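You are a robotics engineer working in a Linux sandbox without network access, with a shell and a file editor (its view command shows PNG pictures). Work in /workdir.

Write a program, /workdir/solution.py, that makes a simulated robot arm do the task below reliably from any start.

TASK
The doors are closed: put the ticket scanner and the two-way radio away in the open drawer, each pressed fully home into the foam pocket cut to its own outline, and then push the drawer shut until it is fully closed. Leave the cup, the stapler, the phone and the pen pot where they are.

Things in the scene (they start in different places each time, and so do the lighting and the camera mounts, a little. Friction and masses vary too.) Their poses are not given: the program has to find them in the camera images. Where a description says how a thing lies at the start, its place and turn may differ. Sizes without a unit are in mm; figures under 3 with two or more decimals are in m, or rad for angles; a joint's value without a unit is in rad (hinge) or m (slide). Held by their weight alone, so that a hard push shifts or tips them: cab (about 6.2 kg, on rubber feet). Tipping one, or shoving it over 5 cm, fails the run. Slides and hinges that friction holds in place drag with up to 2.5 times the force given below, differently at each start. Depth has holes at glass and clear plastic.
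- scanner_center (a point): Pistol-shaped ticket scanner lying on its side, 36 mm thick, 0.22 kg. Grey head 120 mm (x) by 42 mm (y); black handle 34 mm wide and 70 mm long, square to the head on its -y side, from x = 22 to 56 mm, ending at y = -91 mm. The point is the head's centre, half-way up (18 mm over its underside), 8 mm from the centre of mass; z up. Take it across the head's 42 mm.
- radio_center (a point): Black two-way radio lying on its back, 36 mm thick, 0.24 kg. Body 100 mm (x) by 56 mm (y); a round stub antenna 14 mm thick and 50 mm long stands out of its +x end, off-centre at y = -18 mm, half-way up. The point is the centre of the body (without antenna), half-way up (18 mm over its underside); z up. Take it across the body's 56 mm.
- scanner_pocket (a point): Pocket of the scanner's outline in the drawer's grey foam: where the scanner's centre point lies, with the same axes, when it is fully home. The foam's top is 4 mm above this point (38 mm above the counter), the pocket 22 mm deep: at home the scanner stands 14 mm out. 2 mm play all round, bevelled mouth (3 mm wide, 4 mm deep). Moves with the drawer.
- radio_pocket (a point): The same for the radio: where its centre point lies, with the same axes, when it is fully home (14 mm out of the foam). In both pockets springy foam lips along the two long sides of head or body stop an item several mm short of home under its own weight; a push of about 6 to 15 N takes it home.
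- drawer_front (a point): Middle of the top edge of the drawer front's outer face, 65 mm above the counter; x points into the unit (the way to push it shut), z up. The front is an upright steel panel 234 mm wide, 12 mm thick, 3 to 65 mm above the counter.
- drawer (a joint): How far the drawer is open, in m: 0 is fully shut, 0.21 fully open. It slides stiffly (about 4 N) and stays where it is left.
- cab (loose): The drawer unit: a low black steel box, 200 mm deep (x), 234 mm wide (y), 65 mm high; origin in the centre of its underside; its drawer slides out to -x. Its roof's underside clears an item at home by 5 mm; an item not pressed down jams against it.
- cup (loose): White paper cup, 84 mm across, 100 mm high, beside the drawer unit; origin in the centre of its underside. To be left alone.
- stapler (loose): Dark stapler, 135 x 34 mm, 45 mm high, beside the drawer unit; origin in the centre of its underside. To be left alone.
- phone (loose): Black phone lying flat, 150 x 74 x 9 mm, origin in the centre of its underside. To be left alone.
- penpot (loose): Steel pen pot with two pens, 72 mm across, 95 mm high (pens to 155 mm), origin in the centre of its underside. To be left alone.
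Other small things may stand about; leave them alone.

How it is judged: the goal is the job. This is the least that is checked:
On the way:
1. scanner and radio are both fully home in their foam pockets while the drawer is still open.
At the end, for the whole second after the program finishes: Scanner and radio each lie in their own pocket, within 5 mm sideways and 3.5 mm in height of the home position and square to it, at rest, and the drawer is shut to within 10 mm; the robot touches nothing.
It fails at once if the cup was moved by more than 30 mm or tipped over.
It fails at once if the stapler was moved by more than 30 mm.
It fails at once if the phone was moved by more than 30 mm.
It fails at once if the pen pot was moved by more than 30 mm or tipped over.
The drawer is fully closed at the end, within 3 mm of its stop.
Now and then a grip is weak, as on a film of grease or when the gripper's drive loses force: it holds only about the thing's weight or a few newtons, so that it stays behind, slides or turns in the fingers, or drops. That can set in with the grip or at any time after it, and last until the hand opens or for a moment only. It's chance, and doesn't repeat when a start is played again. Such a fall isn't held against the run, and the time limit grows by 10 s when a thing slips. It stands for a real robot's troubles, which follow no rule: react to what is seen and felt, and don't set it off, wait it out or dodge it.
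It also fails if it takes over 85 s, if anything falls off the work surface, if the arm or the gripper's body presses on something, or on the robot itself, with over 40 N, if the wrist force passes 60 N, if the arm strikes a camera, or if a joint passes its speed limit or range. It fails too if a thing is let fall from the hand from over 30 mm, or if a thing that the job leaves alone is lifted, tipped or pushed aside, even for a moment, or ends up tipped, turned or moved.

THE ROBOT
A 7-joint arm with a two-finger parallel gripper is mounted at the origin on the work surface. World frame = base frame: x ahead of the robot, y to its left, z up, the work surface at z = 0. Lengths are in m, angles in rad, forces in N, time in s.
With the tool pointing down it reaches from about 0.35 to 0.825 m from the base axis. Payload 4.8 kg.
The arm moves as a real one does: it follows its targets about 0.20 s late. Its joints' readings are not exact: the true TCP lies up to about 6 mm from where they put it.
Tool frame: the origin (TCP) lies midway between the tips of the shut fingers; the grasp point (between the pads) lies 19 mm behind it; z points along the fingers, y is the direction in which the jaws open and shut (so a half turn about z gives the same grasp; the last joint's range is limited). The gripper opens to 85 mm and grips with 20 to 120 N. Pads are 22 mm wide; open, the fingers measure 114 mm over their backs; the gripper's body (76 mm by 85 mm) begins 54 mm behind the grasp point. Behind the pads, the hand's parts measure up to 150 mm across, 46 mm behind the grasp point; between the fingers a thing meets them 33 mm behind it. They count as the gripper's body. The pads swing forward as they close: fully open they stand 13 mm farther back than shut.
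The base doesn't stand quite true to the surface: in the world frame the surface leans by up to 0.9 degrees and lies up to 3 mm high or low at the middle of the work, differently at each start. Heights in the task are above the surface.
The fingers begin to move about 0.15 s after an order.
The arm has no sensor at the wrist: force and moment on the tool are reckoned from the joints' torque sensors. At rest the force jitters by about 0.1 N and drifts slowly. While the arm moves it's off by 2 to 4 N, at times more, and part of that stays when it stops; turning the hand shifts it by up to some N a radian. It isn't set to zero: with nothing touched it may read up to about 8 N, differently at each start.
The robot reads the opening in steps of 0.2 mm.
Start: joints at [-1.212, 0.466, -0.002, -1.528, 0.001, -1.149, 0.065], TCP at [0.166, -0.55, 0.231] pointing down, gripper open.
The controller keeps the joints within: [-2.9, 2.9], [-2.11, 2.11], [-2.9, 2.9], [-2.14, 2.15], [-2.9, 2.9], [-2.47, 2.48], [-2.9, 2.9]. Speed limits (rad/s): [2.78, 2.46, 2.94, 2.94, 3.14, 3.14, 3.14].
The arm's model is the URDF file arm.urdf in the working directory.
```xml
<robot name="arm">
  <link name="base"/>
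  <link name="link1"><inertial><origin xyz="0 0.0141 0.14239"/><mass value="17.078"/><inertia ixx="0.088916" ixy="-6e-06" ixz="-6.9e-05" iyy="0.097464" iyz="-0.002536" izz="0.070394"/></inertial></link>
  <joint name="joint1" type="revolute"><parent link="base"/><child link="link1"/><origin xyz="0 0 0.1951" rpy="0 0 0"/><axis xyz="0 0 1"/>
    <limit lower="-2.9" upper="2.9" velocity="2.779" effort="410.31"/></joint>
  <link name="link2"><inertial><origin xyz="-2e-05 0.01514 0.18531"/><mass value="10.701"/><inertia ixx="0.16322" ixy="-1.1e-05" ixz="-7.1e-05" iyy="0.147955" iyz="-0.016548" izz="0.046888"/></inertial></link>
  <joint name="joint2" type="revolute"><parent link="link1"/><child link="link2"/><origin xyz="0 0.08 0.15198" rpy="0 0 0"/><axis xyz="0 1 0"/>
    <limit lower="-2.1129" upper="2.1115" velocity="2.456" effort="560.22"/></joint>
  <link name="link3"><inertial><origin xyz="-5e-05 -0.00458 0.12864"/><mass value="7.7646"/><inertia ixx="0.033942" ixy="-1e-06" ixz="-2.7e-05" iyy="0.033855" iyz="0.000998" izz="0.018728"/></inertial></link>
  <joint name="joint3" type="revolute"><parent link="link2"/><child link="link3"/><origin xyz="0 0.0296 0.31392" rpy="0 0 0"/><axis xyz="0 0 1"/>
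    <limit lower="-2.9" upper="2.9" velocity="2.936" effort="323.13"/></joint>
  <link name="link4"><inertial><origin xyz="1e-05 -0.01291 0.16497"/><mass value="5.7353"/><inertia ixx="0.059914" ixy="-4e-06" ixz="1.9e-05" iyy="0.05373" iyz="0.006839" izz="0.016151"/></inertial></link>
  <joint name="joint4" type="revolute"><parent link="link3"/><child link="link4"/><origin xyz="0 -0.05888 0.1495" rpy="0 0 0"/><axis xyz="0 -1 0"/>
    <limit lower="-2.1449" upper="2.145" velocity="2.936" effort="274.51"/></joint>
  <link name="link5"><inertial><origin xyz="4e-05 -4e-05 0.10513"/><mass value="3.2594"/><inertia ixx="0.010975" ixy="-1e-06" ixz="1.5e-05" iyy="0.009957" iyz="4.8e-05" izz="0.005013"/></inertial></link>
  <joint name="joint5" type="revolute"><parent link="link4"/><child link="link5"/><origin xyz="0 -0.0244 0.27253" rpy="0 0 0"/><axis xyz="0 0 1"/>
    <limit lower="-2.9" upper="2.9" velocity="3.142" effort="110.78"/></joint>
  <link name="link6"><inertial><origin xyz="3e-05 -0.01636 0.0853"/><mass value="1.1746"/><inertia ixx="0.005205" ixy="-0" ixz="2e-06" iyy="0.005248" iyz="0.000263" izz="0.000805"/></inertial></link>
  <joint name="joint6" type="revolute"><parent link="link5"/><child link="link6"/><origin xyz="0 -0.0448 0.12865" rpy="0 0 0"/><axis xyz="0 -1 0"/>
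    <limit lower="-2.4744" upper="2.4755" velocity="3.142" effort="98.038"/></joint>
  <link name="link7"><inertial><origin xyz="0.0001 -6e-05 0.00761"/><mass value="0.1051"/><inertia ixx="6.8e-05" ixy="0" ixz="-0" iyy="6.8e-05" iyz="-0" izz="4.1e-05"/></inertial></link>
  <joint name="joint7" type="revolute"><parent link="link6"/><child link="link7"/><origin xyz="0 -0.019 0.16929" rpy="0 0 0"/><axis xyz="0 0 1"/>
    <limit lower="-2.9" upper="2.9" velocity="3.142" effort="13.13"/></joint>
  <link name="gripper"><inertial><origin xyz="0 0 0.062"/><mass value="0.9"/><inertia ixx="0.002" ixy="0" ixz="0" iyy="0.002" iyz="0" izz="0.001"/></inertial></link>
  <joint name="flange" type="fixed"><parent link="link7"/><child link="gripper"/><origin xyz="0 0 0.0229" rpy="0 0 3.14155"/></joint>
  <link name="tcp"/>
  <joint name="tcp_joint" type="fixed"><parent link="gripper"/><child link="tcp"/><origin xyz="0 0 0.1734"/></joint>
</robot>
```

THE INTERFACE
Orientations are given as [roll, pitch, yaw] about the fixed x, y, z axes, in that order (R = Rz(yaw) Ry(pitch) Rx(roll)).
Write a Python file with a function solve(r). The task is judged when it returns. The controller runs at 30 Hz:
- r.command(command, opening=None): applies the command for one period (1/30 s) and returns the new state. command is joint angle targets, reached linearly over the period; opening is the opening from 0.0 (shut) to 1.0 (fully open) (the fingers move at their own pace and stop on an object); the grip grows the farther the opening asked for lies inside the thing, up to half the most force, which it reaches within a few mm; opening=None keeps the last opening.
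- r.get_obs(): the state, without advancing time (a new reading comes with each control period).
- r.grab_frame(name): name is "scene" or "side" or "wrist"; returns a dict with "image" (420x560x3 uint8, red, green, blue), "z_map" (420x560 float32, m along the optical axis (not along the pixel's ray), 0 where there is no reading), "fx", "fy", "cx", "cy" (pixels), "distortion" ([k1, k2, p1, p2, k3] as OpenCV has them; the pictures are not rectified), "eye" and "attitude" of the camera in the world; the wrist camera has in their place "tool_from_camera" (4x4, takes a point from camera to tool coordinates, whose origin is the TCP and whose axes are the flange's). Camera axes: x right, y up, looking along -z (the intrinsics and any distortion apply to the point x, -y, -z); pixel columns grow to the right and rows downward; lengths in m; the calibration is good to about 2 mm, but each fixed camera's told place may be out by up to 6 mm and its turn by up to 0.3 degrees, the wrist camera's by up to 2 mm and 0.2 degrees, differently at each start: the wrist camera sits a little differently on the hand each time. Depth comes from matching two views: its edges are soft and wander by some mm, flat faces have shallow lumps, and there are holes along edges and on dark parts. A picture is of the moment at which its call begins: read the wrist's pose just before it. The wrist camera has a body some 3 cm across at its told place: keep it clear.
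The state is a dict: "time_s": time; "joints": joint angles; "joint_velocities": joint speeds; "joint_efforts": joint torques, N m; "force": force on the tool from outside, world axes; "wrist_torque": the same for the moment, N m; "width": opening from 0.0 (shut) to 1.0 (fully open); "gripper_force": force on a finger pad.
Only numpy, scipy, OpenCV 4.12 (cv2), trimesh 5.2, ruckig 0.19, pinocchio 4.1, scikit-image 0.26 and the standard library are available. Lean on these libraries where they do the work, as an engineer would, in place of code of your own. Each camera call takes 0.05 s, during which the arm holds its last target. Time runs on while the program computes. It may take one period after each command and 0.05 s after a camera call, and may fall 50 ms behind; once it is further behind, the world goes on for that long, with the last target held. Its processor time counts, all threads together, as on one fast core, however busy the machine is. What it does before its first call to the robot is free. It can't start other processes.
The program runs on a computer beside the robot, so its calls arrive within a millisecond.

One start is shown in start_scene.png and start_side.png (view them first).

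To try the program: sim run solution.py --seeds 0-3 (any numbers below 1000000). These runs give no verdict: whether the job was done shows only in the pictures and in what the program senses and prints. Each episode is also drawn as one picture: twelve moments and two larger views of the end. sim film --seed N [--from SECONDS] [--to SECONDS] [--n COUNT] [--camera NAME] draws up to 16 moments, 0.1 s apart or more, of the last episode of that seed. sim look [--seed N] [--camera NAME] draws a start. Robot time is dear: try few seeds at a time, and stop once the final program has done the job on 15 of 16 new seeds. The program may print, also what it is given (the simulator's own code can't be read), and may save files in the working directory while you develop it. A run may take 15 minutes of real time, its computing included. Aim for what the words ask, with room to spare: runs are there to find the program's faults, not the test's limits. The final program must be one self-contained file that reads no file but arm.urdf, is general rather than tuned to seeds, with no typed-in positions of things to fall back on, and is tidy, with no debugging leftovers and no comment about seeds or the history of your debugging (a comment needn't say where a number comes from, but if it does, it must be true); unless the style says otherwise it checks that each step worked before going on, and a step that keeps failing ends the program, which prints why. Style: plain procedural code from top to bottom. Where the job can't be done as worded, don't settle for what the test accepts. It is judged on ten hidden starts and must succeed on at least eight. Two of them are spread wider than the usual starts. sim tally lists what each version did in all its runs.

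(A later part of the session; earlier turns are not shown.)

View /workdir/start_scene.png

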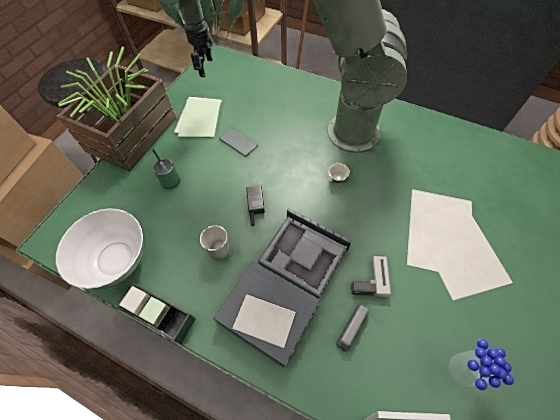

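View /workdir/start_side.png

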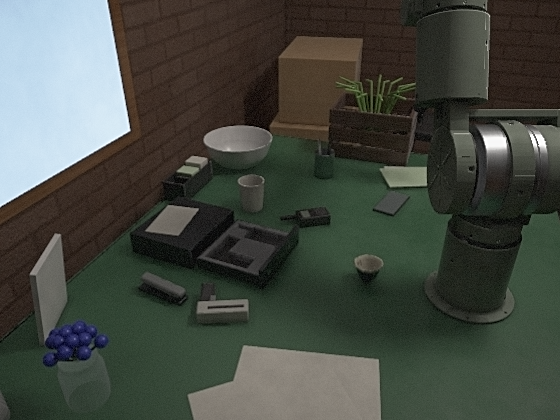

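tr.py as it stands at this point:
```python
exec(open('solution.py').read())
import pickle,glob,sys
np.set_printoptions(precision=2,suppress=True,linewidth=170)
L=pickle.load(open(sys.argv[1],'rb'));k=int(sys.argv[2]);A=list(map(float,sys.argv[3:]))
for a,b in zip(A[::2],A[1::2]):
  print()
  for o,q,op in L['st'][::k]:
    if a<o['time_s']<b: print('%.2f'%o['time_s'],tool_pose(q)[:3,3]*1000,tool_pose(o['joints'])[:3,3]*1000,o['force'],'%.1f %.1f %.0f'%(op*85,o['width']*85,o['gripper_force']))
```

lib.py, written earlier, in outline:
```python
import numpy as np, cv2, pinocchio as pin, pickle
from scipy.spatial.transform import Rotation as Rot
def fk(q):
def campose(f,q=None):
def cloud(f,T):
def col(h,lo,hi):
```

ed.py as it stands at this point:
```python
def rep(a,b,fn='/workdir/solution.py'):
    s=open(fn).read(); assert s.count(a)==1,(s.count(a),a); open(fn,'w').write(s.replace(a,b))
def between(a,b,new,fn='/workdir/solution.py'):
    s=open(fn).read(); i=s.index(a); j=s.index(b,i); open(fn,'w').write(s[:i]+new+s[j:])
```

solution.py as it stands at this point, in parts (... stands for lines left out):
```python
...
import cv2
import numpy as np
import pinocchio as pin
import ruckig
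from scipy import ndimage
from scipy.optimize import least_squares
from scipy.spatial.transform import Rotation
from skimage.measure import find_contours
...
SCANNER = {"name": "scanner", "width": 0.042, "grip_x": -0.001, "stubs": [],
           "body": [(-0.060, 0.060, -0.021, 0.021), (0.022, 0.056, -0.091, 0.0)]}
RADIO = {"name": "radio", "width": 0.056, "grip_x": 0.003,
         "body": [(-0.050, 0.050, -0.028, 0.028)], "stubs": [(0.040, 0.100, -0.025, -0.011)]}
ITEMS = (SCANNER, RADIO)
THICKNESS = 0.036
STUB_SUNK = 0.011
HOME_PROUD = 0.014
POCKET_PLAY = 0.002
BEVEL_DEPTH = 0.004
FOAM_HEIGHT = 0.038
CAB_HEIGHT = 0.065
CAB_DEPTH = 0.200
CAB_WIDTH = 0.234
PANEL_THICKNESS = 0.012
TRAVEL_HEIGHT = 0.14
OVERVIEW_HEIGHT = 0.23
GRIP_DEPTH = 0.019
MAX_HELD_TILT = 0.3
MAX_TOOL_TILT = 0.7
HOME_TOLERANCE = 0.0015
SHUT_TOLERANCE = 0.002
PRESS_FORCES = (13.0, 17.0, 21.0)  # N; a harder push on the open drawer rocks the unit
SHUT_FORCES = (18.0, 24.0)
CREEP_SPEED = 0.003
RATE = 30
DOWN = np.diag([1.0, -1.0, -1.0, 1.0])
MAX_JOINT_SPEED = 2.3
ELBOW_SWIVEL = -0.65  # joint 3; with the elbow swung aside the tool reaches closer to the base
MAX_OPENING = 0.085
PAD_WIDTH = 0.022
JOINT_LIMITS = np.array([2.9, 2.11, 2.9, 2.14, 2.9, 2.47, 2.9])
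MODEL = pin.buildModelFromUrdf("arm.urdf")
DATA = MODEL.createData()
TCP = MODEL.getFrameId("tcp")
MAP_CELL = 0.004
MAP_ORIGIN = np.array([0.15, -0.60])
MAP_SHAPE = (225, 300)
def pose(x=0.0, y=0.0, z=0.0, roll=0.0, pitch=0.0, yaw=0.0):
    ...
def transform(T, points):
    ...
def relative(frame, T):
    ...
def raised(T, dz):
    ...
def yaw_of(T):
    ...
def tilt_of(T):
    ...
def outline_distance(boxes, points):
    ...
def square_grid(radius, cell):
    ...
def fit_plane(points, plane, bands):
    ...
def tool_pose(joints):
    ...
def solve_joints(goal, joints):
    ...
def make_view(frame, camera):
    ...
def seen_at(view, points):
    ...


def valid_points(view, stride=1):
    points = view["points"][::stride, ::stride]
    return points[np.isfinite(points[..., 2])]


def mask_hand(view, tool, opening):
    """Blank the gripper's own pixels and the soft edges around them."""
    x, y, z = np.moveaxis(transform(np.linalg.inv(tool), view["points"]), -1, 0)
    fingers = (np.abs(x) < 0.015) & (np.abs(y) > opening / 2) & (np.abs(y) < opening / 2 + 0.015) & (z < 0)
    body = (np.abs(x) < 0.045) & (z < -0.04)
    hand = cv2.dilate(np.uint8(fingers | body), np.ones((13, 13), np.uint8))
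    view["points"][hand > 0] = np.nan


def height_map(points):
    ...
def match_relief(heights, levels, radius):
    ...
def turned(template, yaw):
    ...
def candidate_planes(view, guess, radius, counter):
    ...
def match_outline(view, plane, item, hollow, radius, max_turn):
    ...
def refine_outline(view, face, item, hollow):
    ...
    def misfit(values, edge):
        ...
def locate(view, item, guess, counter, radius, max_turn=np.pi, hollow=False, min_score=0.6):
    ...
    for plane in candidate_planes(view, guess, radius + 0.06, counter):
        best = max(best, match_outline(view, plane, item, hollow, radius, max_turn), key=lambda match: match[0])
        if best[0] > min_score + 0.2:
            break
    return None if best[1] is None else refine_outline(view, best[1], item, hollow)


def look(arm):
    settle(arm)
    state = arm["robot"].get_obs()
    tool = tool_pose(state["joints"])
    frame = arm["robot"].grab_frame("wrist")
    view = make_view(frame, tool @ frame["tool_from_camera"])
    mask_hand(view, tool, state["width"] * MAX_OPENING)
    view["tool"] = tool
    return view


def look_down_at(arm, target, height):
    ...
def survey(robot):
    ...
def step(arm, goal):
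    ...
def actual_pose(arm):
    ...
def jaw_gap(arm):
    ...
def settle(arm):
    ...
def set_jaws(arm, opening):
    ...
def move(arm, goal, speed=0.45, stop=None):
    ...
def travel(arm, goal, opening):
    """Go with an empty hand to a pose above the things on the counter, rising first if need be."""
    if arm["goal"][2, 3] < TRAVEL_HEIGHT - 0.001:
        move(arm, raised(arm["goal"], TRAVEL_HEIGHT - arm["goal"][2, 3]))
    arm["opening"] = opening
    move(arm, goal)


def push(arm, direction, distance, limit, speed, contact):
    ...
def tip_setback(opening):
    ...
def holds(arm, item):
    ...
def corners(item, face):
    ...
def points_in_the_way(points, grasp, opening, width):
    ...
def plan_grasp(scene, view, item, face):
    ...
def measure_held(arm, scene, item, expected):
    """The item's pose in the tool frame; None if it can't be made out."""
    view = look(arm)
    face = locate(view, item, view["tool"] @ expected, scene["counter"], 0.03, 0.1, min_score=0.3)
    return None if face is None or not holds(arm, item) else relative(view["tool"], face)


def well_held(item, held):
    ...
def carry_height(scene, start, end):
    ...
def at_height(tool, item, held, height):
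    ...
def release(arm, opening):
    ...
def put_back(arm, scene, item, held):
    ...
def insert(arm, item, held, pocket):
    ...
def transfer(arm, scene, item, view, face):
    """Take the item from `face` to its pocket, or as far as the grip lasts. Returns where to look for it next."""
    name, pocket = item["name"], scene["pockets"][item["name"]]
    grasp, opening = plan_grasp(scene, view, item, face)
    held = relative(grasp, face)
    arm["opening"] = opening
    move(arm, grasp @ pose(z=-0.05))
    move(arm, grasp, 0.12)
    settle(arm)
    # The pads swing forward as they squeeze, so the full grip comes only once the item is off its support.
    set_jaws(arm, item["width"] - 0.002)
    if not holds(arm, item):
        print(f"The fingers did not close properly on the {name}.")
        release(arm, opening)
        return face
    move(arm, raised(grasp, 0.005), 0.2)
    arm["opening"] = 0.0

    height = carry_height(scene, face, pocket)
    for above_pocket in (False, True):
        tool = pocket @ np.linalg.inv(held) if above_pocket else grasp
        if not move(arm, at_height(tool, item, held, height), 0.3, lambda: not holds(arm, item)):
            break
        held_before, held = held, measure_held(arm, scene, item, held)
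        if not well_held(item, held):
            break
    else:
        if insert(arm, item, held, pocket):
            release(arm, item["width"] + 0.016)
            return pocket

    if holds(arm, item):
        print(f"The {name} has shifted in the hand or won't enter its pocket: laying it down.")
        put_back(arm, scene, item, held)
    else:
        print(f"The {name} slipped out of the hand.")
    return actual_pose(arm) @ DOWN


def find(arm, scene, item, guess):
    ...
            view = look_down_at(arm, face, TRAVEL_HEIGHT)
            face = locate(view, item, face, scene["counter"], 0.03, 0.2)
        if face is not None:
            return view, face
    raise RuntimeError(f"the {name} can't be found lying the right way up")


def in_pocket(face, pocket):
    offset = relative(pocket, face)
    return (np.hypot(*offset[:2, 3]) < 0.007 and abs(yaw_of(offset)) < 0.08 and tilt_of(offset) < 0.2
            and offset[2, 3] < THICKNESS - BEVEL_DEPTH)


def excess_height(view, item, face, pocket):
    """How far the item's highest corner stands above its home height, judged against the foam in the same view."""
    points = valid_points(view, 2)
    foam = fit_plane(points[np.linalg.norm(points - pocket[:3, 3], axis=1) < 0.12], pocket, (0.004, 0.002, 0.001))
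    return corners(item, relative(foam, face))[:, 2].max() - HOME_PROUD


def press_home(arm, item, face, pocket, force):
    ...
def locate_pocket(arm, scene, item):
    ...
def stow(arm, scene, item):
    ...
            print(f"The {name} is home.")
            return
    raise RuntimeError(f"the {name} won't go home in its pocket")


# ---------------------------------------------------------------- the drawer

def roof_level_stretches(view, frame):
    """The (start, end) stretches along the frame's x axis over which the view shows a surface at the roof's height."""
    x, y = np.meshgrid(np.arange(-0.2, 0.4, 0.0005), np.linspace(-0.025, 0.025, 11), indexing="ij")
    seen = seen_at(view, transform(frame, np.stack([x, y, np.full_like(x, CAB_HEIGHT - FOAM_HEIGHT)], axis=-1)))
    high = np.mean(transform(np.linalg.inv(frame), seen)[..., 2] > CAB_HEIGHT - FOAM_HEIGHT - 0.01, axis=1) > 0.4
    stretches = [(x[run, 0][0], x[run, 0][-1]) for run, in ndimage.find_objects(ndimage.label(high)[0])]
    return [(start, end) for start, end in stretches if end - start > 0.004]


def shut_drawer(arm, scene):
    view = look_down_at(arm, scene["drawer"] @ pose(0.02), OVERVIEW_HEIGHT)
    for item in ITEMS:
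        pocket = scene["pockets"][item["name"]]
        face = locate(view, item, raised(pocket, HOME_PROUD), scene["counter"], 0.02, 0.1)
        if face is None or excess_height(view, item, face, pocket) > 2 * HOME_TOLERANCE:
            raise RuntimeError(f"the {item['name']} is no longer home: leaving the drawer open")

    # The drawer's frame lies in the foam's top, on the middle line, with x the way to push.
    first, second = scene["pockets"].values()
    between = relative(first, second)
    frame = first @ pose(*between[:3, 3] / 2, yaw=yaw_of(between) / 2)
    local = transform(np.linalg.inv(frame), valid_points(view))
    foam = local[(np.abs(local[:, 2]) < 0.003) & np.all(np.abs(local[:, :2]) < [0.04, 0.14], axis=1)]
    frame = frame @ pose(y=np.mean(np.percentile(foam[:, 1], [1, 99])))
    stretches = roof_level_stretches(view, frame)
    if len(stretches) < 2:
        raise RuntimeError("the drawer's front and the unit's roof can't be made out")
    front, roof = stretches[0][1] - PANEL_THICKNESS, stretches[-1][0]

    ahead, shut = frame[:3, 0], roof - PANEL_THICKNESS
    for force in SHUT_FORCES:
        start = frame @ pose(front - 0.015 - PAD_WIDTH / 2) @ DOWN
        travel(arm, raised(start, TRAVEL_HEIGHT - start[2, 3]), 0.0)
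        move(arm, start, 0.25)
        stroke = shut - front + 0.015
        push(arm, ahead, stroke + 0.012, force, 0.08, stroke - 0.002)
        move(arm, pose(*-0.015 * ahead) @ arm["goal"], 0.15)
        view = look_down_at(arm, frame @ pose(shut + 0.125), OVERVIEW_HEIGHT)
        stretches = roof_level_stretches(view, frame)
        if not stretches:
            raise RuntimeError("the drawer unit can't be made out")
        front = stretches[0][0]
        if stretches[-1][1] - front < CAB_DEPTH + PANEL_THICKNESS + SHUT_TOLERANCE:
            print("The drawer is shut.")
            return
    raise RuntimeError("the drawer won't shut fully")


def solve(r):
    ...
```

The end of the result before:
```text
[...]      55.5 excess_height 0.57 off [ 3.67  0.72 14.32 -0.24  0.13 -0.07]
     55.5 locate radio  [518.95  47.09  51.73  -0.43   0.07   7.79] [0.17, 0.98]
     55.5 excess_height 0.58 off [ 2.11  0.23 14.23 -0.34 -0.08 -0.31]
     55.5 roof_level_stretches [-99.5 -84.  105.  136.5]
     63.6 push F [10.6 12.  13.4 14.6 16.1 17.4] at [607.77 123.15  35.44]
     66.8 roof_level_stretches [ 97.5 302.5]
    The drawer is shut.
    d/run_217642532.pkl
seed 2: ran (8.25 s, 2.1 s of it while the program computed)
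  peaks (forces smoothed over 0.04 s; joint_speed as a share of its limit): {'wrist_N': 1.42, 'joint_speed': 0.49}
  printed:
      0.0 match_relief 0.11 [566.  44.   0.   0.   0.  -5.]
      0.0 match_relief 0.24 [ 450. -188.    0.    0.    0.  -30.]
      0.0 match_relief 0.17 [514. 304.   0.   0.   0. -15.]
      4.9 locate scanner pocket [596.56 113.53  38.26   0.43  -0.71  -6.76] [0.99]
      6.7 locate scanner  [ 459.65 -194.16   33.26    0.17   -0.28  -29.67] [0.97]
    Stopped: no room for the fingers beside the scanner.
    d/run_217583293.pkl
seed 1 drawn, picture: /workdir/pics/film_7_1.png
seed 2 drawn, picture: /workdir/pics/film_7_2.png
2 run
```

```bash
cd /workdir; python tr.py d/run_217642532.pkl 1 8.9 10.6 14.9 16 | awk 'NR%1==0'; python tr.py d/run_217642532.pkl 4 58 64.5; cat > t4.py <<'E'
exec(open('solution.py').read())
import pickle,sys
from lib import col
np.set_printoptions(precision=1,suppress=True,linewidth=170)
L=pickle.load(open('d/run_217583293.pkl','rb'))
class R:
    def grab_frame(s,n): return L['fr'][0][2]
sc=survey(R());n,o,f=L['fr'][-1];T=tool_pose(o['joints']);v=make_view(f,T@f['tool_from_camera']);mask_hand(v,T,.085)
face=locate(v,SCANNER,sc['spots']['scanner'],sc['counter'],.06)
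for P in (valid_points(v,2),sc['others']):
    g=face@pose(z=-.021)@DOWN
    bad=[p for p in P[(np.linalg.norm(P-face[:3,3],axis=1)<.2)&(P[:,2]>.01)] if outline_distance(SCANNER['body'],transform(np.linalg.inv(face),p))>.004 and points_in_the_way(p[None],g,.064,.042)]
    print(len(bad),transform(np.linalg.inv(face),np.array(bad).reshape(-1,3))[::max(1,len(bad)//15)]*1000)
L1=pickle.load(open('d/run_217642532.pkl','rb'));rows=[]
for (n,o,f) in (L['fr'][-1],L1['fr'][4],L1['fr'][-1]):
    T=tool_pose(o['joints']);v=make_view(f,T@f['tool_from_camera']);mask_hand(v,T,o['width']*.085)
    rows.append(np.vstack([f['image'][...,::-1],col(v['points'][...,2],-.01,.14)]))
cv2.imwrite('m.png',np.hstack(rows))
E
python t4.py
```

View /workdir/m.png

```text

8.93 [ 441.93 -153.25   16.21] [ 441.49 -153.21   16.65] [-0.07  3.28  0.91] 64.0 64.0 0
8.96 [ 441.93 -153.25   16.21] [ 441.73 -153.15   16.59] [-0.59  3.57  0.02] 64.0 64.0 0
8.99 [ 441.93 -153.25   16.21] [ 441.91 -153.1    16.57] [-0.22  3.76 -0.05] 64.0 64.0 0
9.03 [ 441.93 -153.25   16.21] [ 442.04 -153.05   16.54] [-0.09  3.04 -0.18] 64.0 64.0 0
9.06 [ 441.93 -153.25   16.21] [ 442.13 -153.03   16.52] [ 0.07  3.39 -0.02] 40.0 64.0 0
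9.09 [ 441.93 -153.25   16.21] [ 442.19 -153.01   16.51] [ 0.24  3.03 -0.05] 40.0 64.0 0
9.12 [ 441.93 -153.25   16.21] [ 442.24 -152.99   16.5 ] [-0.1   2.86  0.14] 40.0 64.0 0
9.16 [ 441.93 -153.25   16.21] [ 442.29 -152.98   16.5 ] [0.15 2.66 0.28] 40.0 64.0 0
9.19 [ 441.93 -153.25   16.21] [ 442.3  -152.97   16.5 ] [0.21 2.76 0.2 ] 40.0 62.5 0
9.22 [ 441.93 -153.25   16.21] [ 442.31 -152.97   16.49] [0.22 2.87 0.14] 40.0 58.2 0
9.26 [ 441.93 -153.25   16.21] [ 442.32 -152.96   16.49] [0.09 2.92 0.21] 40.0 53.3 0
9.29 [ 441.93 -153.25   16.21] [ 442.33 -152.96   16.49] [-0.01  3.15  0.15] 40.0 48.5 0
9.32 [ 441.93 -153.25   16.21] [ 442.34 -152.96   16.49] [0.02 3.05 0.19] 40.0 43.5 0
9.36 [ 441.93 -153.25   16.21] [ 442.4  -153.     16.63] [-5.08  7.14 35.29] 40.0 41.0 41
9.39 [ 441.93 -153.25   16.21] [ 442.41 -153.01   16.62] [-4.89  9.01 43.43] 40.0 41.0 44
9.43 [ 441.93 -153.25   16.21] [ 442.4  -153.01   16.61] [-4.9   9.31 44.88] 40.0 41.0 44
9.46 [ 441.93 -153.25   16.21] [ 442.4  -153.01   16.61] [-4.8   9.08 45.24] 40.0 41.0 44
9.49 [ 441.93 -153.25   16.23] [ 442.41 -153.01   16.61] [-4.89  9.06 45.36] 40.0 41.0 44
9.53 [ 441.93 -153.25   16.32] [ 442.4  -153.     16.61] [-4.9   8.96 45.39] 40.0 41.0 44
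9.56 [ 441.93 -153.25   16.58] [ 442.37 -153.01   16.48] [ 0.09  2.69 -2.06] 40.0 41.0 43
9.59 [ 441.93 -153.25   17.06] [ 442.37 -153.01   16.47] [ 0.09  3.12 -2.16] 40.0 41.0 43
9.62 [ 441.93 -153.25   17.73] [ 442.39 -153.01   16.49] [ 0.46  2.91 -0.72] 40.0 41.5 18
9.66 [ 441.93 -153.25   18.5 ] [ 442.38 -153.01   16.49] [-0.01  2.99 -0.13] 40.0 41.6 8
9.69 [ 441.93 -153.25   19.3 ] [ 442.38 -153.01   16.48] [0.23 3.13 0.14] 40.0 41.6 6
9.72 [ 441.93 -153.25   20.03] [ 442.38 -153.01   16.48] [0.2  2.99 0.03] 40.0 41.6 5
9.76 [ 441.93 -153.25   20.62] [ 442.39 -153.02   16.49] [0.09 3.05 0.06] 40.0 41.6 5
9.79 [ 441.93 -153.25   20.99] [ 442.38 -153.02   16.49] [0.06 3.01 0.25] 40.0 41.6 5
9.82 [ 441.93 -153.25   21.16] [ 442.4  -153.     16.51] [ 0.08  3.01 -0.15] 40.0 41.6 5
9.86 [ 441.93 -153.25   21.21] [ 442.5  -152.99   16.65] [-0.05  2.98 -0.68] 40.0 41.6 5
9.89 [ 441.93 -153.25   21.21] [ 442.55 -153.17   16.97] [-0.34  3.77 -1.13] 40.0 41.6 5
9.93 [ 441.93 -153.25   21.23] [ 442.5  -153.56   17.48] [-0.63  3.43 -0.89] 0.0 41.6 5
9.96 [ 441.93 -153.25   21.38] [ 442.53 -153.97   18.1 ] [-0.28  2.38 -1.95] 0.0 41.6 5
9.99 [ 441.93 -153.25   21.76] [ 442.67 -154.25   18.75] [-0.71  2.52 -2.45] 0.0 41.6 5
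10.03 [ 441.93 -153.25   22.52] [ 442.93 -154.41   19.38] [-0.27  2.86 -1.56] 0.0 41.6 4
10.06 [ 441.93 -153.25   23.76] [ 443.07 -154.32   19.97] [ 0.8   2.1  -1.41] 0.0 41.6 4
10.09 [ 441.93 -153.25   25.61] [ 443.07 -154.11   20.53] [ 1.03  1.97 -1.53] 0.0 41.6 4
10.12 [ 441.93 -153.25   28.18] [ 443.03 -154.01   21.09] [ 0.83  1.89 -0.85] 0.0 41.6 4
10.16 [ 441.93 -153.25   31.47] [ 442.91 -154.02   21.71] [ 1.65  1.32 -0.82] 0.0 41.6 4
10.19 [ 441.93 -153.25   35.43] [ 442.66 -154.08   22.48] [ 2.82  2.81 -1.01] 0.0 41.6 4
10.22 [ 441.93 -153.25   39.91] [ 442.27 -154.18   23.5 ] [ 1.78  2.33 -2.92] 0.0 41.6 4
10.26 [ 441.93 -153.25   44.81] [ 441.82 -154.38   24.9 ] [ 1.66  2.66 -2.08] 0.0 41.6 4
10.29 [ 441.93 -153.25   50.  ] [ 441.34 -154.68   26.82] [ 1.81  3.05 -2.4 ] 0.0 41.6 5
10.32 [ 441.93 -153.25   55.36] [ 440.87 -155.05   29.32] [ 0.87  2.73 -1.15] 0.0 41.6 5
10.36 [ 441.93 -153.25   60.76] [ 440.52 -155.35   32.48] [ 1.85  2.74 -2.43] 0.0 41.5 5
10.39 [ 441.93 -153.25   66.09] [ 440.35 -155.5    36.29] [ 1.26  2.26 -1.32] 0.0 38.6 0
10.43 [ 441.93 -153.25   71.22] [ 440.36 -155.49   40.69] [ 1.3   3.35 -0.56] 0.0 33.4 0
10.46 [ 441.93 -153.25   71.25] [ 440.49 -155.38   45.56] [ 2.82  3.75 -0.65] 0.0 28.1 0
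10.49 [ 441.93 -153.25   71.46] [ 440.66 -155.19   50.76] [2.12 4.57 0.56] 0.0 22.9 0
10.53 [ 441.93 -153.25   72.04] [ 440.96 -155.     56.07] [ 0.87  4.26 -1.03] 0.0 17.6 0
10.56 [ 441.93 -153.25   73.18] [ 441.53 -154.8    61.12] [ 0.74  3.24 -1.34] 0.0 12.2 0
10.59 [ 441.93 -153.25   75.04] [ 442.34 -154.49   65.58] [ 1.99  2.47 -1.24] 0.0 6.9 0

14.93 [ 441.98 -154.88   16.28] [ 442.35 -155.11   16.91] [-3.46  8.21 28.18] 40.0 41.0 41
14.97 [ 441.98 -154.88   16.28] [ 442.35 -155.16   16.93] [-1.09 11.75 28.17] 40.0 41.0 44
15.00 [ 441.98 -154.88   16.28] [ 442.35 -155.22   16.94] [ 0.55  9.93 25.16] 40.0 41.0 44
15.03 [ 441.98 -154.88   16.28] [ 442.35 -155.23   16.94] [ 0.37 10.04 25.68] 40.0 41.0 44
15.07 [ 441.98 -154.88   16.3 ] [ 442.35 -155.23   16.94] [ 0.31  9.88 25.71] 40.0 41.0 44
15.10 [ 441.98 -154.88   16.39] [ 442.36 -155.23   16.94] [ 0.32  9.64 25.72] 40.0 41.0 44
15.13 [ 441.98 -154.88   16.65] [ 442.35 -155.22   16.94] [ 0.33  9.76 25.81] 40.0 41.0 44
15.17 [ 441.98 -154.88   17.13] [ 442.35 -155.23   16.94] [ 0.24  9.78 25.73] 40.0 41.0 44
15.20 [ 441.98 -154.88   17.8 ] [ 442.35 -155.23   16.94] [ 0.35  9.76 25.69] 40.0 41.0 44
15.23 [ 441.98 -154.88   18.57] [ 442.35 -155.22   16.94] [ 0.25  9.81 25.79] 40.0 41.0 44
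15.27 [ 441.98 -154.88   19.37] [ 442.35 -155.22   16.94] [ 0.24  9.81 25.72] 40.0 41.0 44
15.30 [ 441.98 -154.88   20.1 ] [ 442.35 -155.22   16.94] [ 0.2   9.78 25.6 ] 40.0 41.0 44
15.33 [ 441.98 -154.88   20.69] [ 442.35 -155.22   16.94] [ 0.29  9.76 25.62] 40.0 41.0 44
15.37 [ 441.98 -154.88   21.06] [ 442.35 -155.23   16.95] [ 0.09  9.13 23.28] 40.0 41.0 44
15.40 [ 441.98 -154.88   21.23] [ 442.37 -155.22   17.  ] [-0.81  4.98  7.48] 40.0 41.0 43
15.43 [ 441.98 -154.88   21.28] [ 442.47 -155.19   17.12] [ 0.07  3.28 -3.23] 40.0 40.8 44
15.47 [ 441.98 -154.88   21.28] [ 442.65 -155.17   17.35] [ 0.15  2.54 -3.46] 40.0 40.8 44
15.50 [ 441.98 -154.88   21.3 ] [ 442.81 -155.21   17.65] [ 1.1   2.78 -3.56] 0.0 40.8 44
15.53 [ 441.98 -154.88   21.44] [ 442.79 -155.52   18.09] [ 0.42  3.08 -3.95] 0.0 40.8 44
15.57 [ 441.98 -154.88   21.83] [ 442.72 -155.94   18.61] [ 0.3   2.92 -4.36] 0.0 40.8 44
15.60 [ 441.98 -154.88   22.59] [ 442.74 -156.29   19.15] [-0.15  2.2  -4.3 ] 0.0 40.8 44
15.63 [ 441.98 -154.88   23.83] [ 442.87 -156.52   19.68] [-0.46  2.2  -4.59] 0.0 40.5 62
15.67 [ 441.98 -154.88   25.68] [ 443.07 -156.67   20.21] [-0.18  2.56 -4.13] 0.0 40.5 62
15.70 [ 441.98 -154.88   28.25] [ 443.05 -156.64   20.78] [-0.57  2.32 -4.24] 0.0 40.5 62
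15.73 [ 441.98 -154.88   31.54] [ 442.81 -156.47   21.44] [-0.46  3.4  -4.48] 0.0 40.5 62
15.77 [ 441.98 -154.88   35.49] [ 442.52 -156.46   22.28] [-0.4   4.1  -4.96] 0.0 40.5 62
15.80 [ 441.98 -154.88   39.98] [ 442.18 -156.59   23.42] [-0.35  3.24 -5.06] 0.0 40.5 62
15.83 [ 441.98 -154.88   44.87] [ 441.78 -156.8    24.94] [-0.78  3.25 -5.32] 0.0 40.5 62
15.87 [ 441.98 -154.88   50.05] [ 441.34 -157.08   26.96] [-1.06  2.48 -4.62] 0.0 40.5 62
15.90 [ 441.98 -154.88   55.4 ] [ 440.92 -157.4    29.58] [-1.14  3.74 -6.6 ] 0.0 40.5 62
15.93 [ 441.98 -154.88   60.8 ] [ 440.58 -157.7    32.82] [-0.83  3.18 -3.83] 0.0 40.5 62
15.97 [ 441.98 -154.88   66.12] [ 440.41 -157.82   36.69] [-0.39  2.16 -3.98] 0.0 40.5 62

58.05 [406.79  93.26  37.77] [406.26  93.3   37.25] [-0.08  4.15  0.48] 0.0 0.0 0
58.18 [407.06  93.3   37.77] [406.87  93.66  37.9 ] [0.11 3.38 0.59] 0.0 0.0 0
58.32 [408.64  93.53  37.76] [407.02  93.64  38.07] [0.36 4.22 0.07] 0.0 0.0 0
58.45 [411.63  93.96  37.75] [407.12  93.22  38.07] [-0.02  3.69  0.02] 0.0 0.0 0
58.58 [416.03  94.59  37.74] [407.81  92.53  38.16] [ 0.14  2.96 -0.49] 0.0 0.0 0
58.72 [421.84  95.43  37.72] [413.07  94.42  38.78] [ 1.95  2.02 -1.32] 0.0 0.0 0
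58.85 [429.05  96.47  37.7 ] [418.58  95.79  38.11] [-6.11  2.42  7.26] 0.0 0.0 4
58.98 [437.67  97.71  37.67] [424.38  96.65  37.16] [-9.29  0.55  6.42] 0.0 0.0 5
59.12 [447.7   99.15  37.64] [432.17  97.82  37.11] [-8.33 -0.48  2.89] 0.0 -0.0 5
59.25 [458.26 100.67  37.6 ] [441.4   99.14  37.11] [-8.64 -1.17  0.26] 0.0 -0.0 5
59.38 [468.82 102.19  37.57] [451.66 100.6   36.96] [-7.82  1.36  1.44] 0.0 -0.0 5
59.52 [479.38 103.72  37.54] [462.22 102.1   36.8 ] [-6.8  -1.34  1.64] 0.0 -0.0 5
59.65 [489.93 105.24  37.5 ] [472.73 103.61  36.7 ] [-6.87  0.3  -0.61] 0.0 -0.0 5
59.78 [500.49 106.76  37.47] [483.2  105.11  36.6 ] [-9.54  1.22 -1.74] 0.0 -0.0 5
59.92 [511.05 108.28  37.44] [493.68 106.61  36.48] [-6.39 -0.55 -3.92] 0.0 -0.0 5
60.05 [521.61 109.8   37.4 ] [504.19 108.12  36.37] [-9.72 -1.33 -5.14] 0.0 -0.0 5
60.18 [532.16 111.32  37.37] [514.67 109.63  36.25] [-9.77 -0.42 -4.53] 0.0 -0.0 4
60.32 [542.72 112.84  37.34] [525.16 111.14  36.12] [-7.29 -1.2  -7.49] 0.0 -0.0 5
60.45 [553.28 114.36  37.3 ] [535.65 112.65  35.99] [-9.69 -1.49 -7.61] 0.0 -0.0 5
60.58 [563.84 115.88  37.27] [546.13 114.16  35.86] [ -8.93  -0.05 -11.02] 0.0 -0.0 5
60.72 [574.39 117.4   37.24] [556.63 115.67  35.73] [ -7.92  -0.76 -10.02] 0.0 -0.0 4
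60.85 [584.13 118.8   37.2 ] [567.16 117.2   35.62] [ -8.56   0.82 -11.38] 0.0 -0.0 5
60.98 [591.12 119.81  37.18] [577.41 118.66  35.47] [-8.    1.7  -9.08] 0.0 -0.0 4
61.12 [596.06 120.52  37.17] [585.84 119.88  35.28] [-9.2  -0.07 -5.51] 0.0 -0.0 4
61.25 [599.54 121.02  37.16] [591.78 120.75  35.22] [-7.61  0.89 -9.58] 0.0 -0.0 4
61.38 [602.   121.38  37.15] [595.9  121.35  35.22] [ -8.57  -0.44 -10.4 ] 0.0 -0.0 4
61.52 [603.74 121.63  37.14] [598.94 121.8   35.31] [-9.4  -1.   -8.95] 0.0 -0.0 4
61.65 [604.97 121.8   37.14] [601.1  122.13  35.38] [-8.44  0.4  -8.53] 0.0 -0.0 4
61.78 [605.83 121.93  37.14] [602.61 122.36  35.42] [-8.29 -0.28 -8.73] 0.0 -0.0 4
61.92 [606.45 122.02  37.13] [603.69 122.53  35.46] [-8.1  -0.34 -7.91] 0.0 -0.0 4
62.05 [606.88 122.08  37.13] [604.44 122.64  35.48] [-8.07 -0.72 -8.23] 0.0 -0.0 4
62.18 [607.28 122.14  37.13] [604.97 122.72  35.49] [-7.74 -0.35 -9.12] 0.0 -0.0 4
62.32 [607.67 122.19  37.13] [605.39 122.78  35.51] [-7.38 -0.31 -8.92] 0.0 -0.0 4
62.45 [608.07 122.25  37.13] [605.8  122.85  35.53] [-7.44 -0.17 -8.62] 0.0 -0.0 4
62.58 [608.47 122.31  37.13] [606.2  122.91  35.53] [-7.43 -0.66 -9.11] 0.0 -0.0 4
62.72 [608.86 122.37  37.13] [606.59 122.96  35.52] [-6.86 -0.75 -9.43] 0.0 -0.0 4
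62.85 [609.26 122.42  37.12] [606.99 123.02  35.51] [-6.33 -1.41 -9.92] 0.0 -0.0 4
62.98 [609.65 122.48  37.12] [607.38 123.08  35.51] [ -6.12  -0.95 -10.81] 0.0 -0.0 4
63.12 [610.05 122.54  37.12] [607.75 123.13  35.5 ] [ -7.84  -1.34 -10.19] 0.0 -0.0 5
63.25 [610.45 122.59  37.12] [607.75 123.14  35.48] [-9.85 -1.18 -7.61] 0.0 -0.0 6
63.38 [610.84 122.65  37.12] [607.75 123.14  35.47] [-12.53  -1.54  -5.65] 0.0 -0.0 7
63.52 [611.24 122.71  37.12] [607.76 123.14  35.46] [-15.16  -2.03  -3.62] 0.0 -0.0 9
63.65 [607.4  122.15  37.13] [607.77 123.15  35.44] [-18.02  -2.16  -1.11] 0.0 -0.0 10
63.78 [606.76 122.06  37.13] [607.77 123.15  35.43] [-18.66  -2.26  -0.06] 0.0 0.0 11
63.92 [602.8  121.49  37.15] [607.72 123.12  35.41] [-12.74   0.39   1.66] 0.0 0.0 8
64.05 [596.99 120.65  37.16] [607.37 121.13  34.55] [ 3.12  0.95 -2.72] 0.0 0.0 0
64.18 [593.14 120.1   37.18] [600.88 119.36  34.14] [ 1.95  2.05 -0.74] 0.0 0.0 0
64.32 [592.55 120.02  37.18] [594.93 120.01  36.53] [ 0.58 -0.27  0.17] 0.0 0.0 0
64.45 [592.55 120.02  39.13] [593.87 120.93  38.92] [1.86 0.83 2.09] 0.0 0.0 0
93 [[-20.4  43.5 129.6]
 [-20.5  42.5 133.4]
 [-20.5  43.  136.1]
 [-21.2  43.1 136. ]
 [-22.   43.2 135.8]
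 [-21.7  42.6 137.7]
 [-22.7  42.9 137.1]
 [-23.   42.8 137.7]
 [-24.3  43.2 136.7]
 [-25.7  43.1 135.4]
 [-28.7  43.8 131.5]
 [-29.9  43.4 130.8]
 [-26.6  42.9 138.7]
 [-26.5  42.8 141.1]
 [-27.1  42.5 142.2]
 [-29.9  42.8 140.1]]
0 []
```

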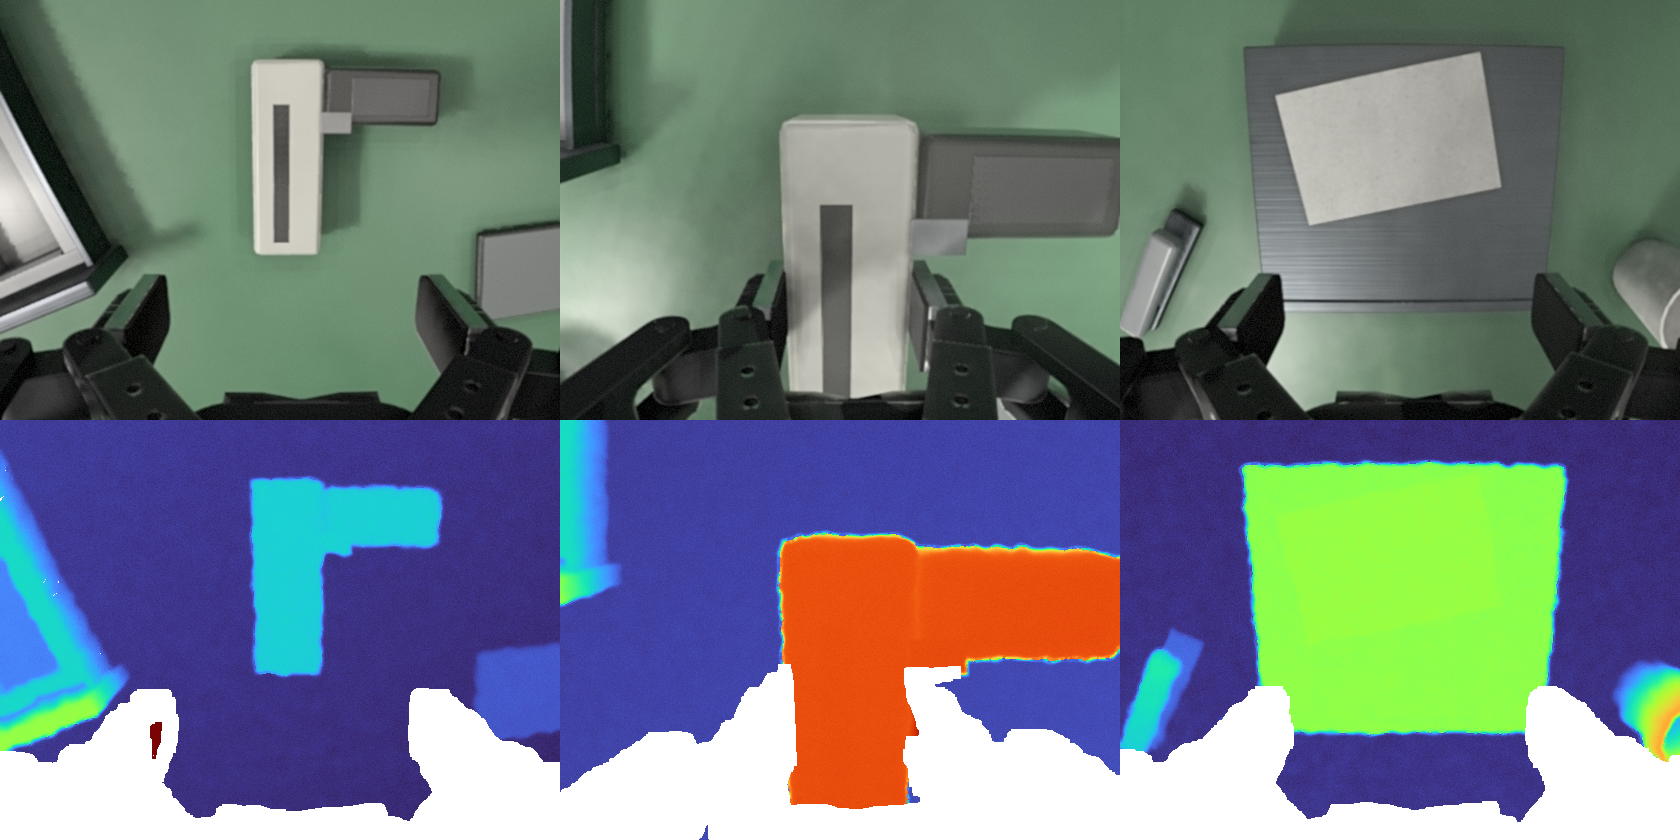

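```bash
cd /workdir; python - <<'E'
from ed import *
between('def mask_hand','    body = (np.abs(x) < 0.045)','''def mask_hand(view, tool, held_width):
    """Blank the gripper's own pixels and the soft edges around them, sparing a thing held between the fingers."""
    x, y, z = np.moveaxis(transform(np.linalg.inv(tool), view["points"]), -1, 0)
    if held_width:
        fingers = (np.abs(x) < 0.015) & (np.abs(y) > held_width / 2) & (np.abs(y) < held_width / 2 + 0.015) & (z < 0)
    else:
        fingers = (np.abs(x) < 0.045) & (z < 0.005)
''')
rep('def look(arm):','def look(arm, held_width=0.0):')
rep('mask_hand(view, tool, state["width"] * MAX_OPENING)','mask_hand(view, tool, held_width)')
rep('''    view = look(arm)
    face = locate(view, item, view["tool"]''','''    view = look(arm, item["width"])
    face = locate(view, item, view["tool"]''')
rep('item["width"] - 0.002)','item["width"] - 0.0006)')
rep('''    if arm["goal"][2, 3] < TRAVEL_HEIGHT - 0.001:
''','''    if arm["goal"][2, 3] < TRAVEL_HEIGHT - 0.001 and np.hypot(*(goal - arm["goal"])[:2, 3]) > 0.025:
''')
between('def roof_level_stretches','    stretches = [(x','''def roof_level_stretches(view, frame, drop):
    """The (start, end) stretches along the drawer's middle line that lie less than `drop` below the roof."""
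    x, y = np.meshgrid(np.arange(-0.2, 0.4, 0.0005), np.linspace(-0.025, 0.025, 11), indexing="ij")
    seen = seen_at(view, transform(frame, np.stack([x, y, np.full_like(x, CAB_HEIGHT - FOAM_HEIGHT)], axis=-1)))
    high = np.mean(transform(np.linalg.inv(frame), seen)[..., 2] > CAB_HEIGHT - FOAM_HEIGHT - drop, axis=1) > 0.5
''')
rep('''    stretches = roof_level_stretches(view, frame)
    if len''','''    stretches = roof_level_stretches(view, frame, 0.009)
    if len''')
rep('''roof_level_stretches(view, frame)
''','''roof_level_stretches(view, frame, CAB_HEIGHT / 2)
''')
between('def in_pocket','def excess','''def in_pocket(face, pocket):
    """Whether the item has sunk into its pocket, which may have slid a little with the drawer."""
    offset = relative(pocket, face)
    return (abs(offset[0, 3]) < 0.025 and abs(offset[1, 3]) < 0.007 and offset[2, 3] < THICKNESS - BEVEL_DEPTH
            and abs(yaw_of(offset)) < 0.08 and tilt_of(offset) < 0.2)


''')
rep('scene["counter"], 0.02, 0.1)','scene["counter"], 0.04, 0.1)')
between('    if holds(arm, item):\n        print(f"The {name} has sh','def find','''    if not holds(arm, item):
        print(f"The {name} slipped out of the hand.")
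        return actual_pose(arm) @ DOWN
    print(f"The {name} won't enter its pocket." if well_held(item, held) else f"The {name} has shifted in the hand.")
    put_back(arm, scene, item, held)
    left_at = actual_pose(arm) @ DOWN
    if above_pocket:
        locate_pocket(arm, scene, item)
    return left_at


''')
rep("held_before, held = held, measure_held","held = measure_held")
E
cat > show.sh <<'E'
grep -v -E "match_relief|carry_height|locate (scanner|radio)  \[|drawn"
E
sim run dbg.py --seeds 2-5 | sh show.sh
```

```text
seed 2: ran (58.44 s, 3.73 s of it while the program computed)
  peaks (forces smoothed over 0.04 s; joint_speed as a share of its limit): {'wrist_N': 19.02, 'joint_speed': 0.49}
  printed:
      4.9 locate scanner pocket [596.54 113.48  38.29   0.45  -0.7   -6.82] [0.99]
      6.8 plan_grasp [ -1.     0.   -20.81] 0.064
     11.0 measure_held [  0.58   0.92 -19.71  -0.2   -0.1    0.32] w 40.5 F 63
     13.2 measure_held [  0.49   1.01 -19.69  -0.17  -0.04   0.17] w 40.5 F 63
     15.7 push F [-4.2 -3.8 -2.8 -1.2 -0.3  0.6] at [596.3  114.68  39.85]
     18.5 in_pocket True [ 4.08  0.86 20.18  0.23  6.11  0.15]
     21.5 push F [ 0.9  0.7  1.   0.7  1.  10. ] at [575.51 117.61  52.35]
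     23.1 in_pocket True [ 2.18  0.88 13.95 -0.11  0.05  0.41]
     23.1 excess_height 0.42 off [ 2.18  0.88 13.95 -0.11  0.05  0.41]
    The scanner is home.
     24.5 locate radio pocket [541.94 -11.63  36.8    0.41  -0.69  -6.84] [0.97]
     26.7 plan_grasp [  3.     0.   -23.04] 0.078
     31.0 measure_held [ -2.84   1.07 -22.08  -0.09   0.13  -0.2 ] w 54.7 F 58
     33.4 measure_held [ -2.92   0.83 -22.07  -0.19   0.13   0.1 ] w 54.7 F 58
     35.9 push F [-5.6 -4.8 -3.3 -2.8 -2.4 -2.3] at [545.09 -11.65  36.15]
     38.1 in_pocket True [ 0.78 -0.91 21.59 -0.23 -0.09  0.62]
     42.2 push F [-1.6 -1.4 -1.   2.1  7.1  9.8] at [544.24 -12.74  51.02]
     44.5 in_pocket True [ 0.9  -0.76 14.24 -0.08 -0.01  0.5 ]
     44.5 excess_height 0.32 off [ 0.9  -0.76 14.24 -0.08 -0.01  0.5 ]
    The radio is home.
     46.1 excess_height 0.45 off [ 3.19  0.19 13.97 -0.1   0.07  0.22]
     46.1 excess_height 0.43 off [ 2.1   0.32 13.86  0.38  0.09 -0.14]
     46.1 roof_level_stretches [-98.  -85.  111.5 132.5]
     53.9 push F [10.8 12.5 13.9 15.3 16.6 18.1] at [655.93  39.29  37.51]
     57.1 roof_level_stretches [101. 309.]
    The drawer is shut.
    d/run_217767667.pkl
seed 3: ran (56.83 s, 3.81 s of it while the program computed)
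  peaks (forces smoothed over 0.04 s; joint_speed as a share of its limit): {'wrist_N': 19.89, 'joint_speed': 0.48}
  printed:
      4.7 locate scanner pocket [565.12  27.14  37.42   0.12  -1.37   1.99] [0.99]
      6.3 plan_grasp [ -1.     0.   -20.81] 0.064
     11.0 measure_held [  0.02   0.84 -19.63  -0.18  -0.16  -0.07] w 40.5 F 64
     12.9 measure_held [ -0.05   0.78 -19.6   -0.16  -0.13  -0.14] w 40.5 F 63
     15.4 push F [-2.3 -2.2 -1.6  0.1  0.9  2.5] at [565.06  28.22  38.65]
     17.8 in_pocket True [ 3.91  0.98 20.23  0.55  5.63  0.02]
     21.3 push F [ 3.3  3.8  4.1  4.3  9.  15.4] at [543.5   27.85  49.67]
     22.9 in_pocket True [ 3.09  1.07 14.   -0.05 -0.04 -0.22]
     22.9 excess_height 0.34 off [ 3.09  1.07 14.   -0.05 -0.04 -0.22]
    The scanner is home.
     24.6 locate radio pocket [ 529.8  -104.01   36.26    0.07   -1.36    1.57] [0.95]
     26.4 plan_grasp [  3.     0.   -23.04] 0.078
     30.8 measure_held [ -3.54   0.58 -21.63  -0.13  -0.13   0.2 ] w 54.3 F 67
     32.7 measure_held [ -3.57   0.62 -21.61  -0.14  -0.07   0.08] w 54.3 F 67
     35.3 push F [0.2 0.1 1.1 1.  2.  1.8] at [ 533.46 -103.74   35.35]
     37.9 in_pocket True [ 0.68 -1.05 21.23 -0.56  0.01  0.45]
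     41.5 push F [ 3.8  3.1  3.1  6.1 11.  14.6] at [ 529.91 -104.91   48.84]
     43.2 in_pocket True [ 0.57 -1.27 14.16  0.11 -0.03  0.41]
     43.2 excess_height 0.44 off [ 0.57 -1.27 14.16  0.11 -0.03  0.41]
    The radio is home.
     45.0 excess_height 0.80 off [ 3.12  0.28 14.17 -0.3   0.09 -0.22]
     45.0 excess_height 0.34 off [ 1.83  0.47 14.15  0.03  0.14  0.25]
     45.0 roof_level_stretches [-97.5 -85.  102.  128.5]
     52.3 push F [13.  14.4 15.8 16.9 18.3 19.6] at [623.49 -37.6   37.48]
     55.4 roof_level_stretches [ 91.5 300.5]
    The drawer is shut.
    d/run_217764030.pkl
seed 4: ran (55.93 s, 3.74 s of it while the program computed)
  peaks (forces smoothed over 0.04 s; joint_speed as a share of its limit): {'wrist_N': 23.1, 'joint_speed': 0.47}
  printed:
      4.6 locate scanner pocket [589.58  14.11  37.56  -0.36  -0.03  -6.4 ] [0.99]
      6.6 plan_grasp [ -1.    -0.   -20.81] 0.064
     10.8 measure_held [ -0.04   0.58 -19.62  -0.11  -0.21  -0.19] w 40.6 F 62
     12.4 measure_held [ -0.01   0.62 -19.59  -0.14  -0.2   -0.14] w 40.6 F 62
     15.0 push F [-0.6 -0.9 -0.4  0.9  1.   0.9] at [589.82  15.27  38.78]
     17.8 in_pocket True [ 2.98  0.58 20.33  1.17  4.64 -0.38]
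     20.6 push F [ 3.4  3.   3.   2.8  3.5 15.6] at [567.68  18.25  52.8 ]
     22.3 in_pocket True [ 2.53  1.33 14.12 -0.1   0.05 -0.28]
     22.3 excess_height 0.51 off [ 2.53  1.33 14.12 -0.1   0.05 -0.28]
    The scanner is home.
     23.7 locate radio pocket [ 535.25 -110.81   38.3    -0.34   -0.1    -7.1 ] [0.96]
     25.9 plan_grasp [  3.     0.   -23.04] 0.078
     30.5 measure_held [ -3.47   0.86 -21.58  -0.02  -0.09  -0.19] w 54.5 F 66
     32.4 measure_held [ -3.64   0.51 -21.59  -0.15  -0.1    0.19] w 54.5 F 66
     35.0 push F [-3.5 -1.8 -1.3 -1.6 -1.7  0. ] at [ 538.83 -111.14   37.37]
     37.2 in_pocket True [ 0.4  -0.75 21.28  0.1   0.06  0.24]
     40.4 push F [ 1.1  1.3  1.5  3.2  3.3 14.8] at [ 536.39 -111.41   53.44]
     42.1 in_pocket True [ 0.28 -0.6  14.27  0.1  -0.03  0.4 ]
     42.1 excess_height 0.33 off [ 0.28 -0.6  14.27  0.1  -0.03  0.4 ]
    The radio is home.
     43.8 excess_height 0.56 off [ 3.41  0.25 14.23 -0.14  0.11 -0.65]
     43.8 excess_height 0.48 off [ 1.55  0.75 14.12 -0.22  0.08  0.46]
     43.8 roof_level_stretches [-97.5 -84.5 111.5 131.5]
     51.3 push F [13.4 14.7 15.9 17.2 18.5 20.2] at [647.87 -59.53  36.93]
     54.5 roof_level_stretches [102. 310.]
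    The drawer is shut.
    d/run_217762000.pkl
seed 5: ran (56.25 s, 3.77 s of it while the program computed)
  peaks (forces smoothed over 0.04 s; joint_speed as a share of its limit): {'wrist_N': 24.03, 'joint_speed': 0.64}
  printed:
      5.2 locate scanner pocket [582.4  190.94  38.18   0.7   -0.55  -3.11] [0.99]
      7.0 plan_grasp [ -1.     0.   -20.81] 0.064
     11.3 measure_held [  1.81   1.12 -20.19  -0.03   0.1    0.12] w 40.6 F 62
     13.2 measure_held [  1.71   1.08 -20.2   -0.05   0.07   0.09] w 40.6 F 62
     15.7 push F [-2.5 -3.3 -3.2 -2.7 -2.9 -1.6] at [580.63 192.42  39.54]
     18.5 in_pocket True [ 3.75  0.73 19.87  0.04  6.03  0.08]
     21.3 push F [ 4.2  4.7  3.8  4.4  4.8 17.8] at [560.78 193.4   53.24]
     23.1 in_pocket True [ 2.34  0.73 13.79 -0.1   0.05  0.04]
     23.1 excess_height 0.49 off [ 2.34  0.73 13.79 -0.1   0.05  0.04]
    The scanner is home.
     24.6 locate radio pocket [535.26  62.53  36.19   0.67  -0.59  -3.34] [0.95]
     26.7 plan_grasp [  3.     0.   -23.04] 0.078
     31.0 measure_held [ -4.5    1.   -21.8   -0.03  -0.13   0.31] w 54.5 F 65
     32.8 measure_held [ -4.39   1.1  -21.78  -0.04  -0.16   0.19] w 54.5 F 66
     35.3 push F [-0.3  0.8  1.5  0.5  0.2  0.7] at [539.63  62.85  35.11]
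     37.6 in_pocket True [-0.28 -0.67 20.85  0.03 -0.07 -0.07]
     41.1 push F [ 3.8  2.   3.3  5.   5.2 15.2] at [536.25  61.77  51.72]
     43.4 in_pocket True [-0.44 -0.71 14.36  0.08 -0.    0.16]
     43.4 excess_height 0.36 off [-0.44 -0.71 14.36  0.08 -0.    0.16]
    The radio is home.
     45.0 excess_height 0.50 off [ 3.19  0.35 13.85  0.02 -0.1  -0.18]
     45.0 excess_height 0.35 off [ 0.57  0.57 13.75  0.05  0.02  0.06]
     45.0 roof_level_stretches [-98.5 -86.  101.  126.5]
     51.7 push F [ 9.9 11.9 14.2 16.  17.6 18.8] at [632.6  120.83  37.53]
     54.9 roof_level_stretches [ 89.  298.5]
    The drawer is shut.
    d/run_217764922.pkl
4 run
```

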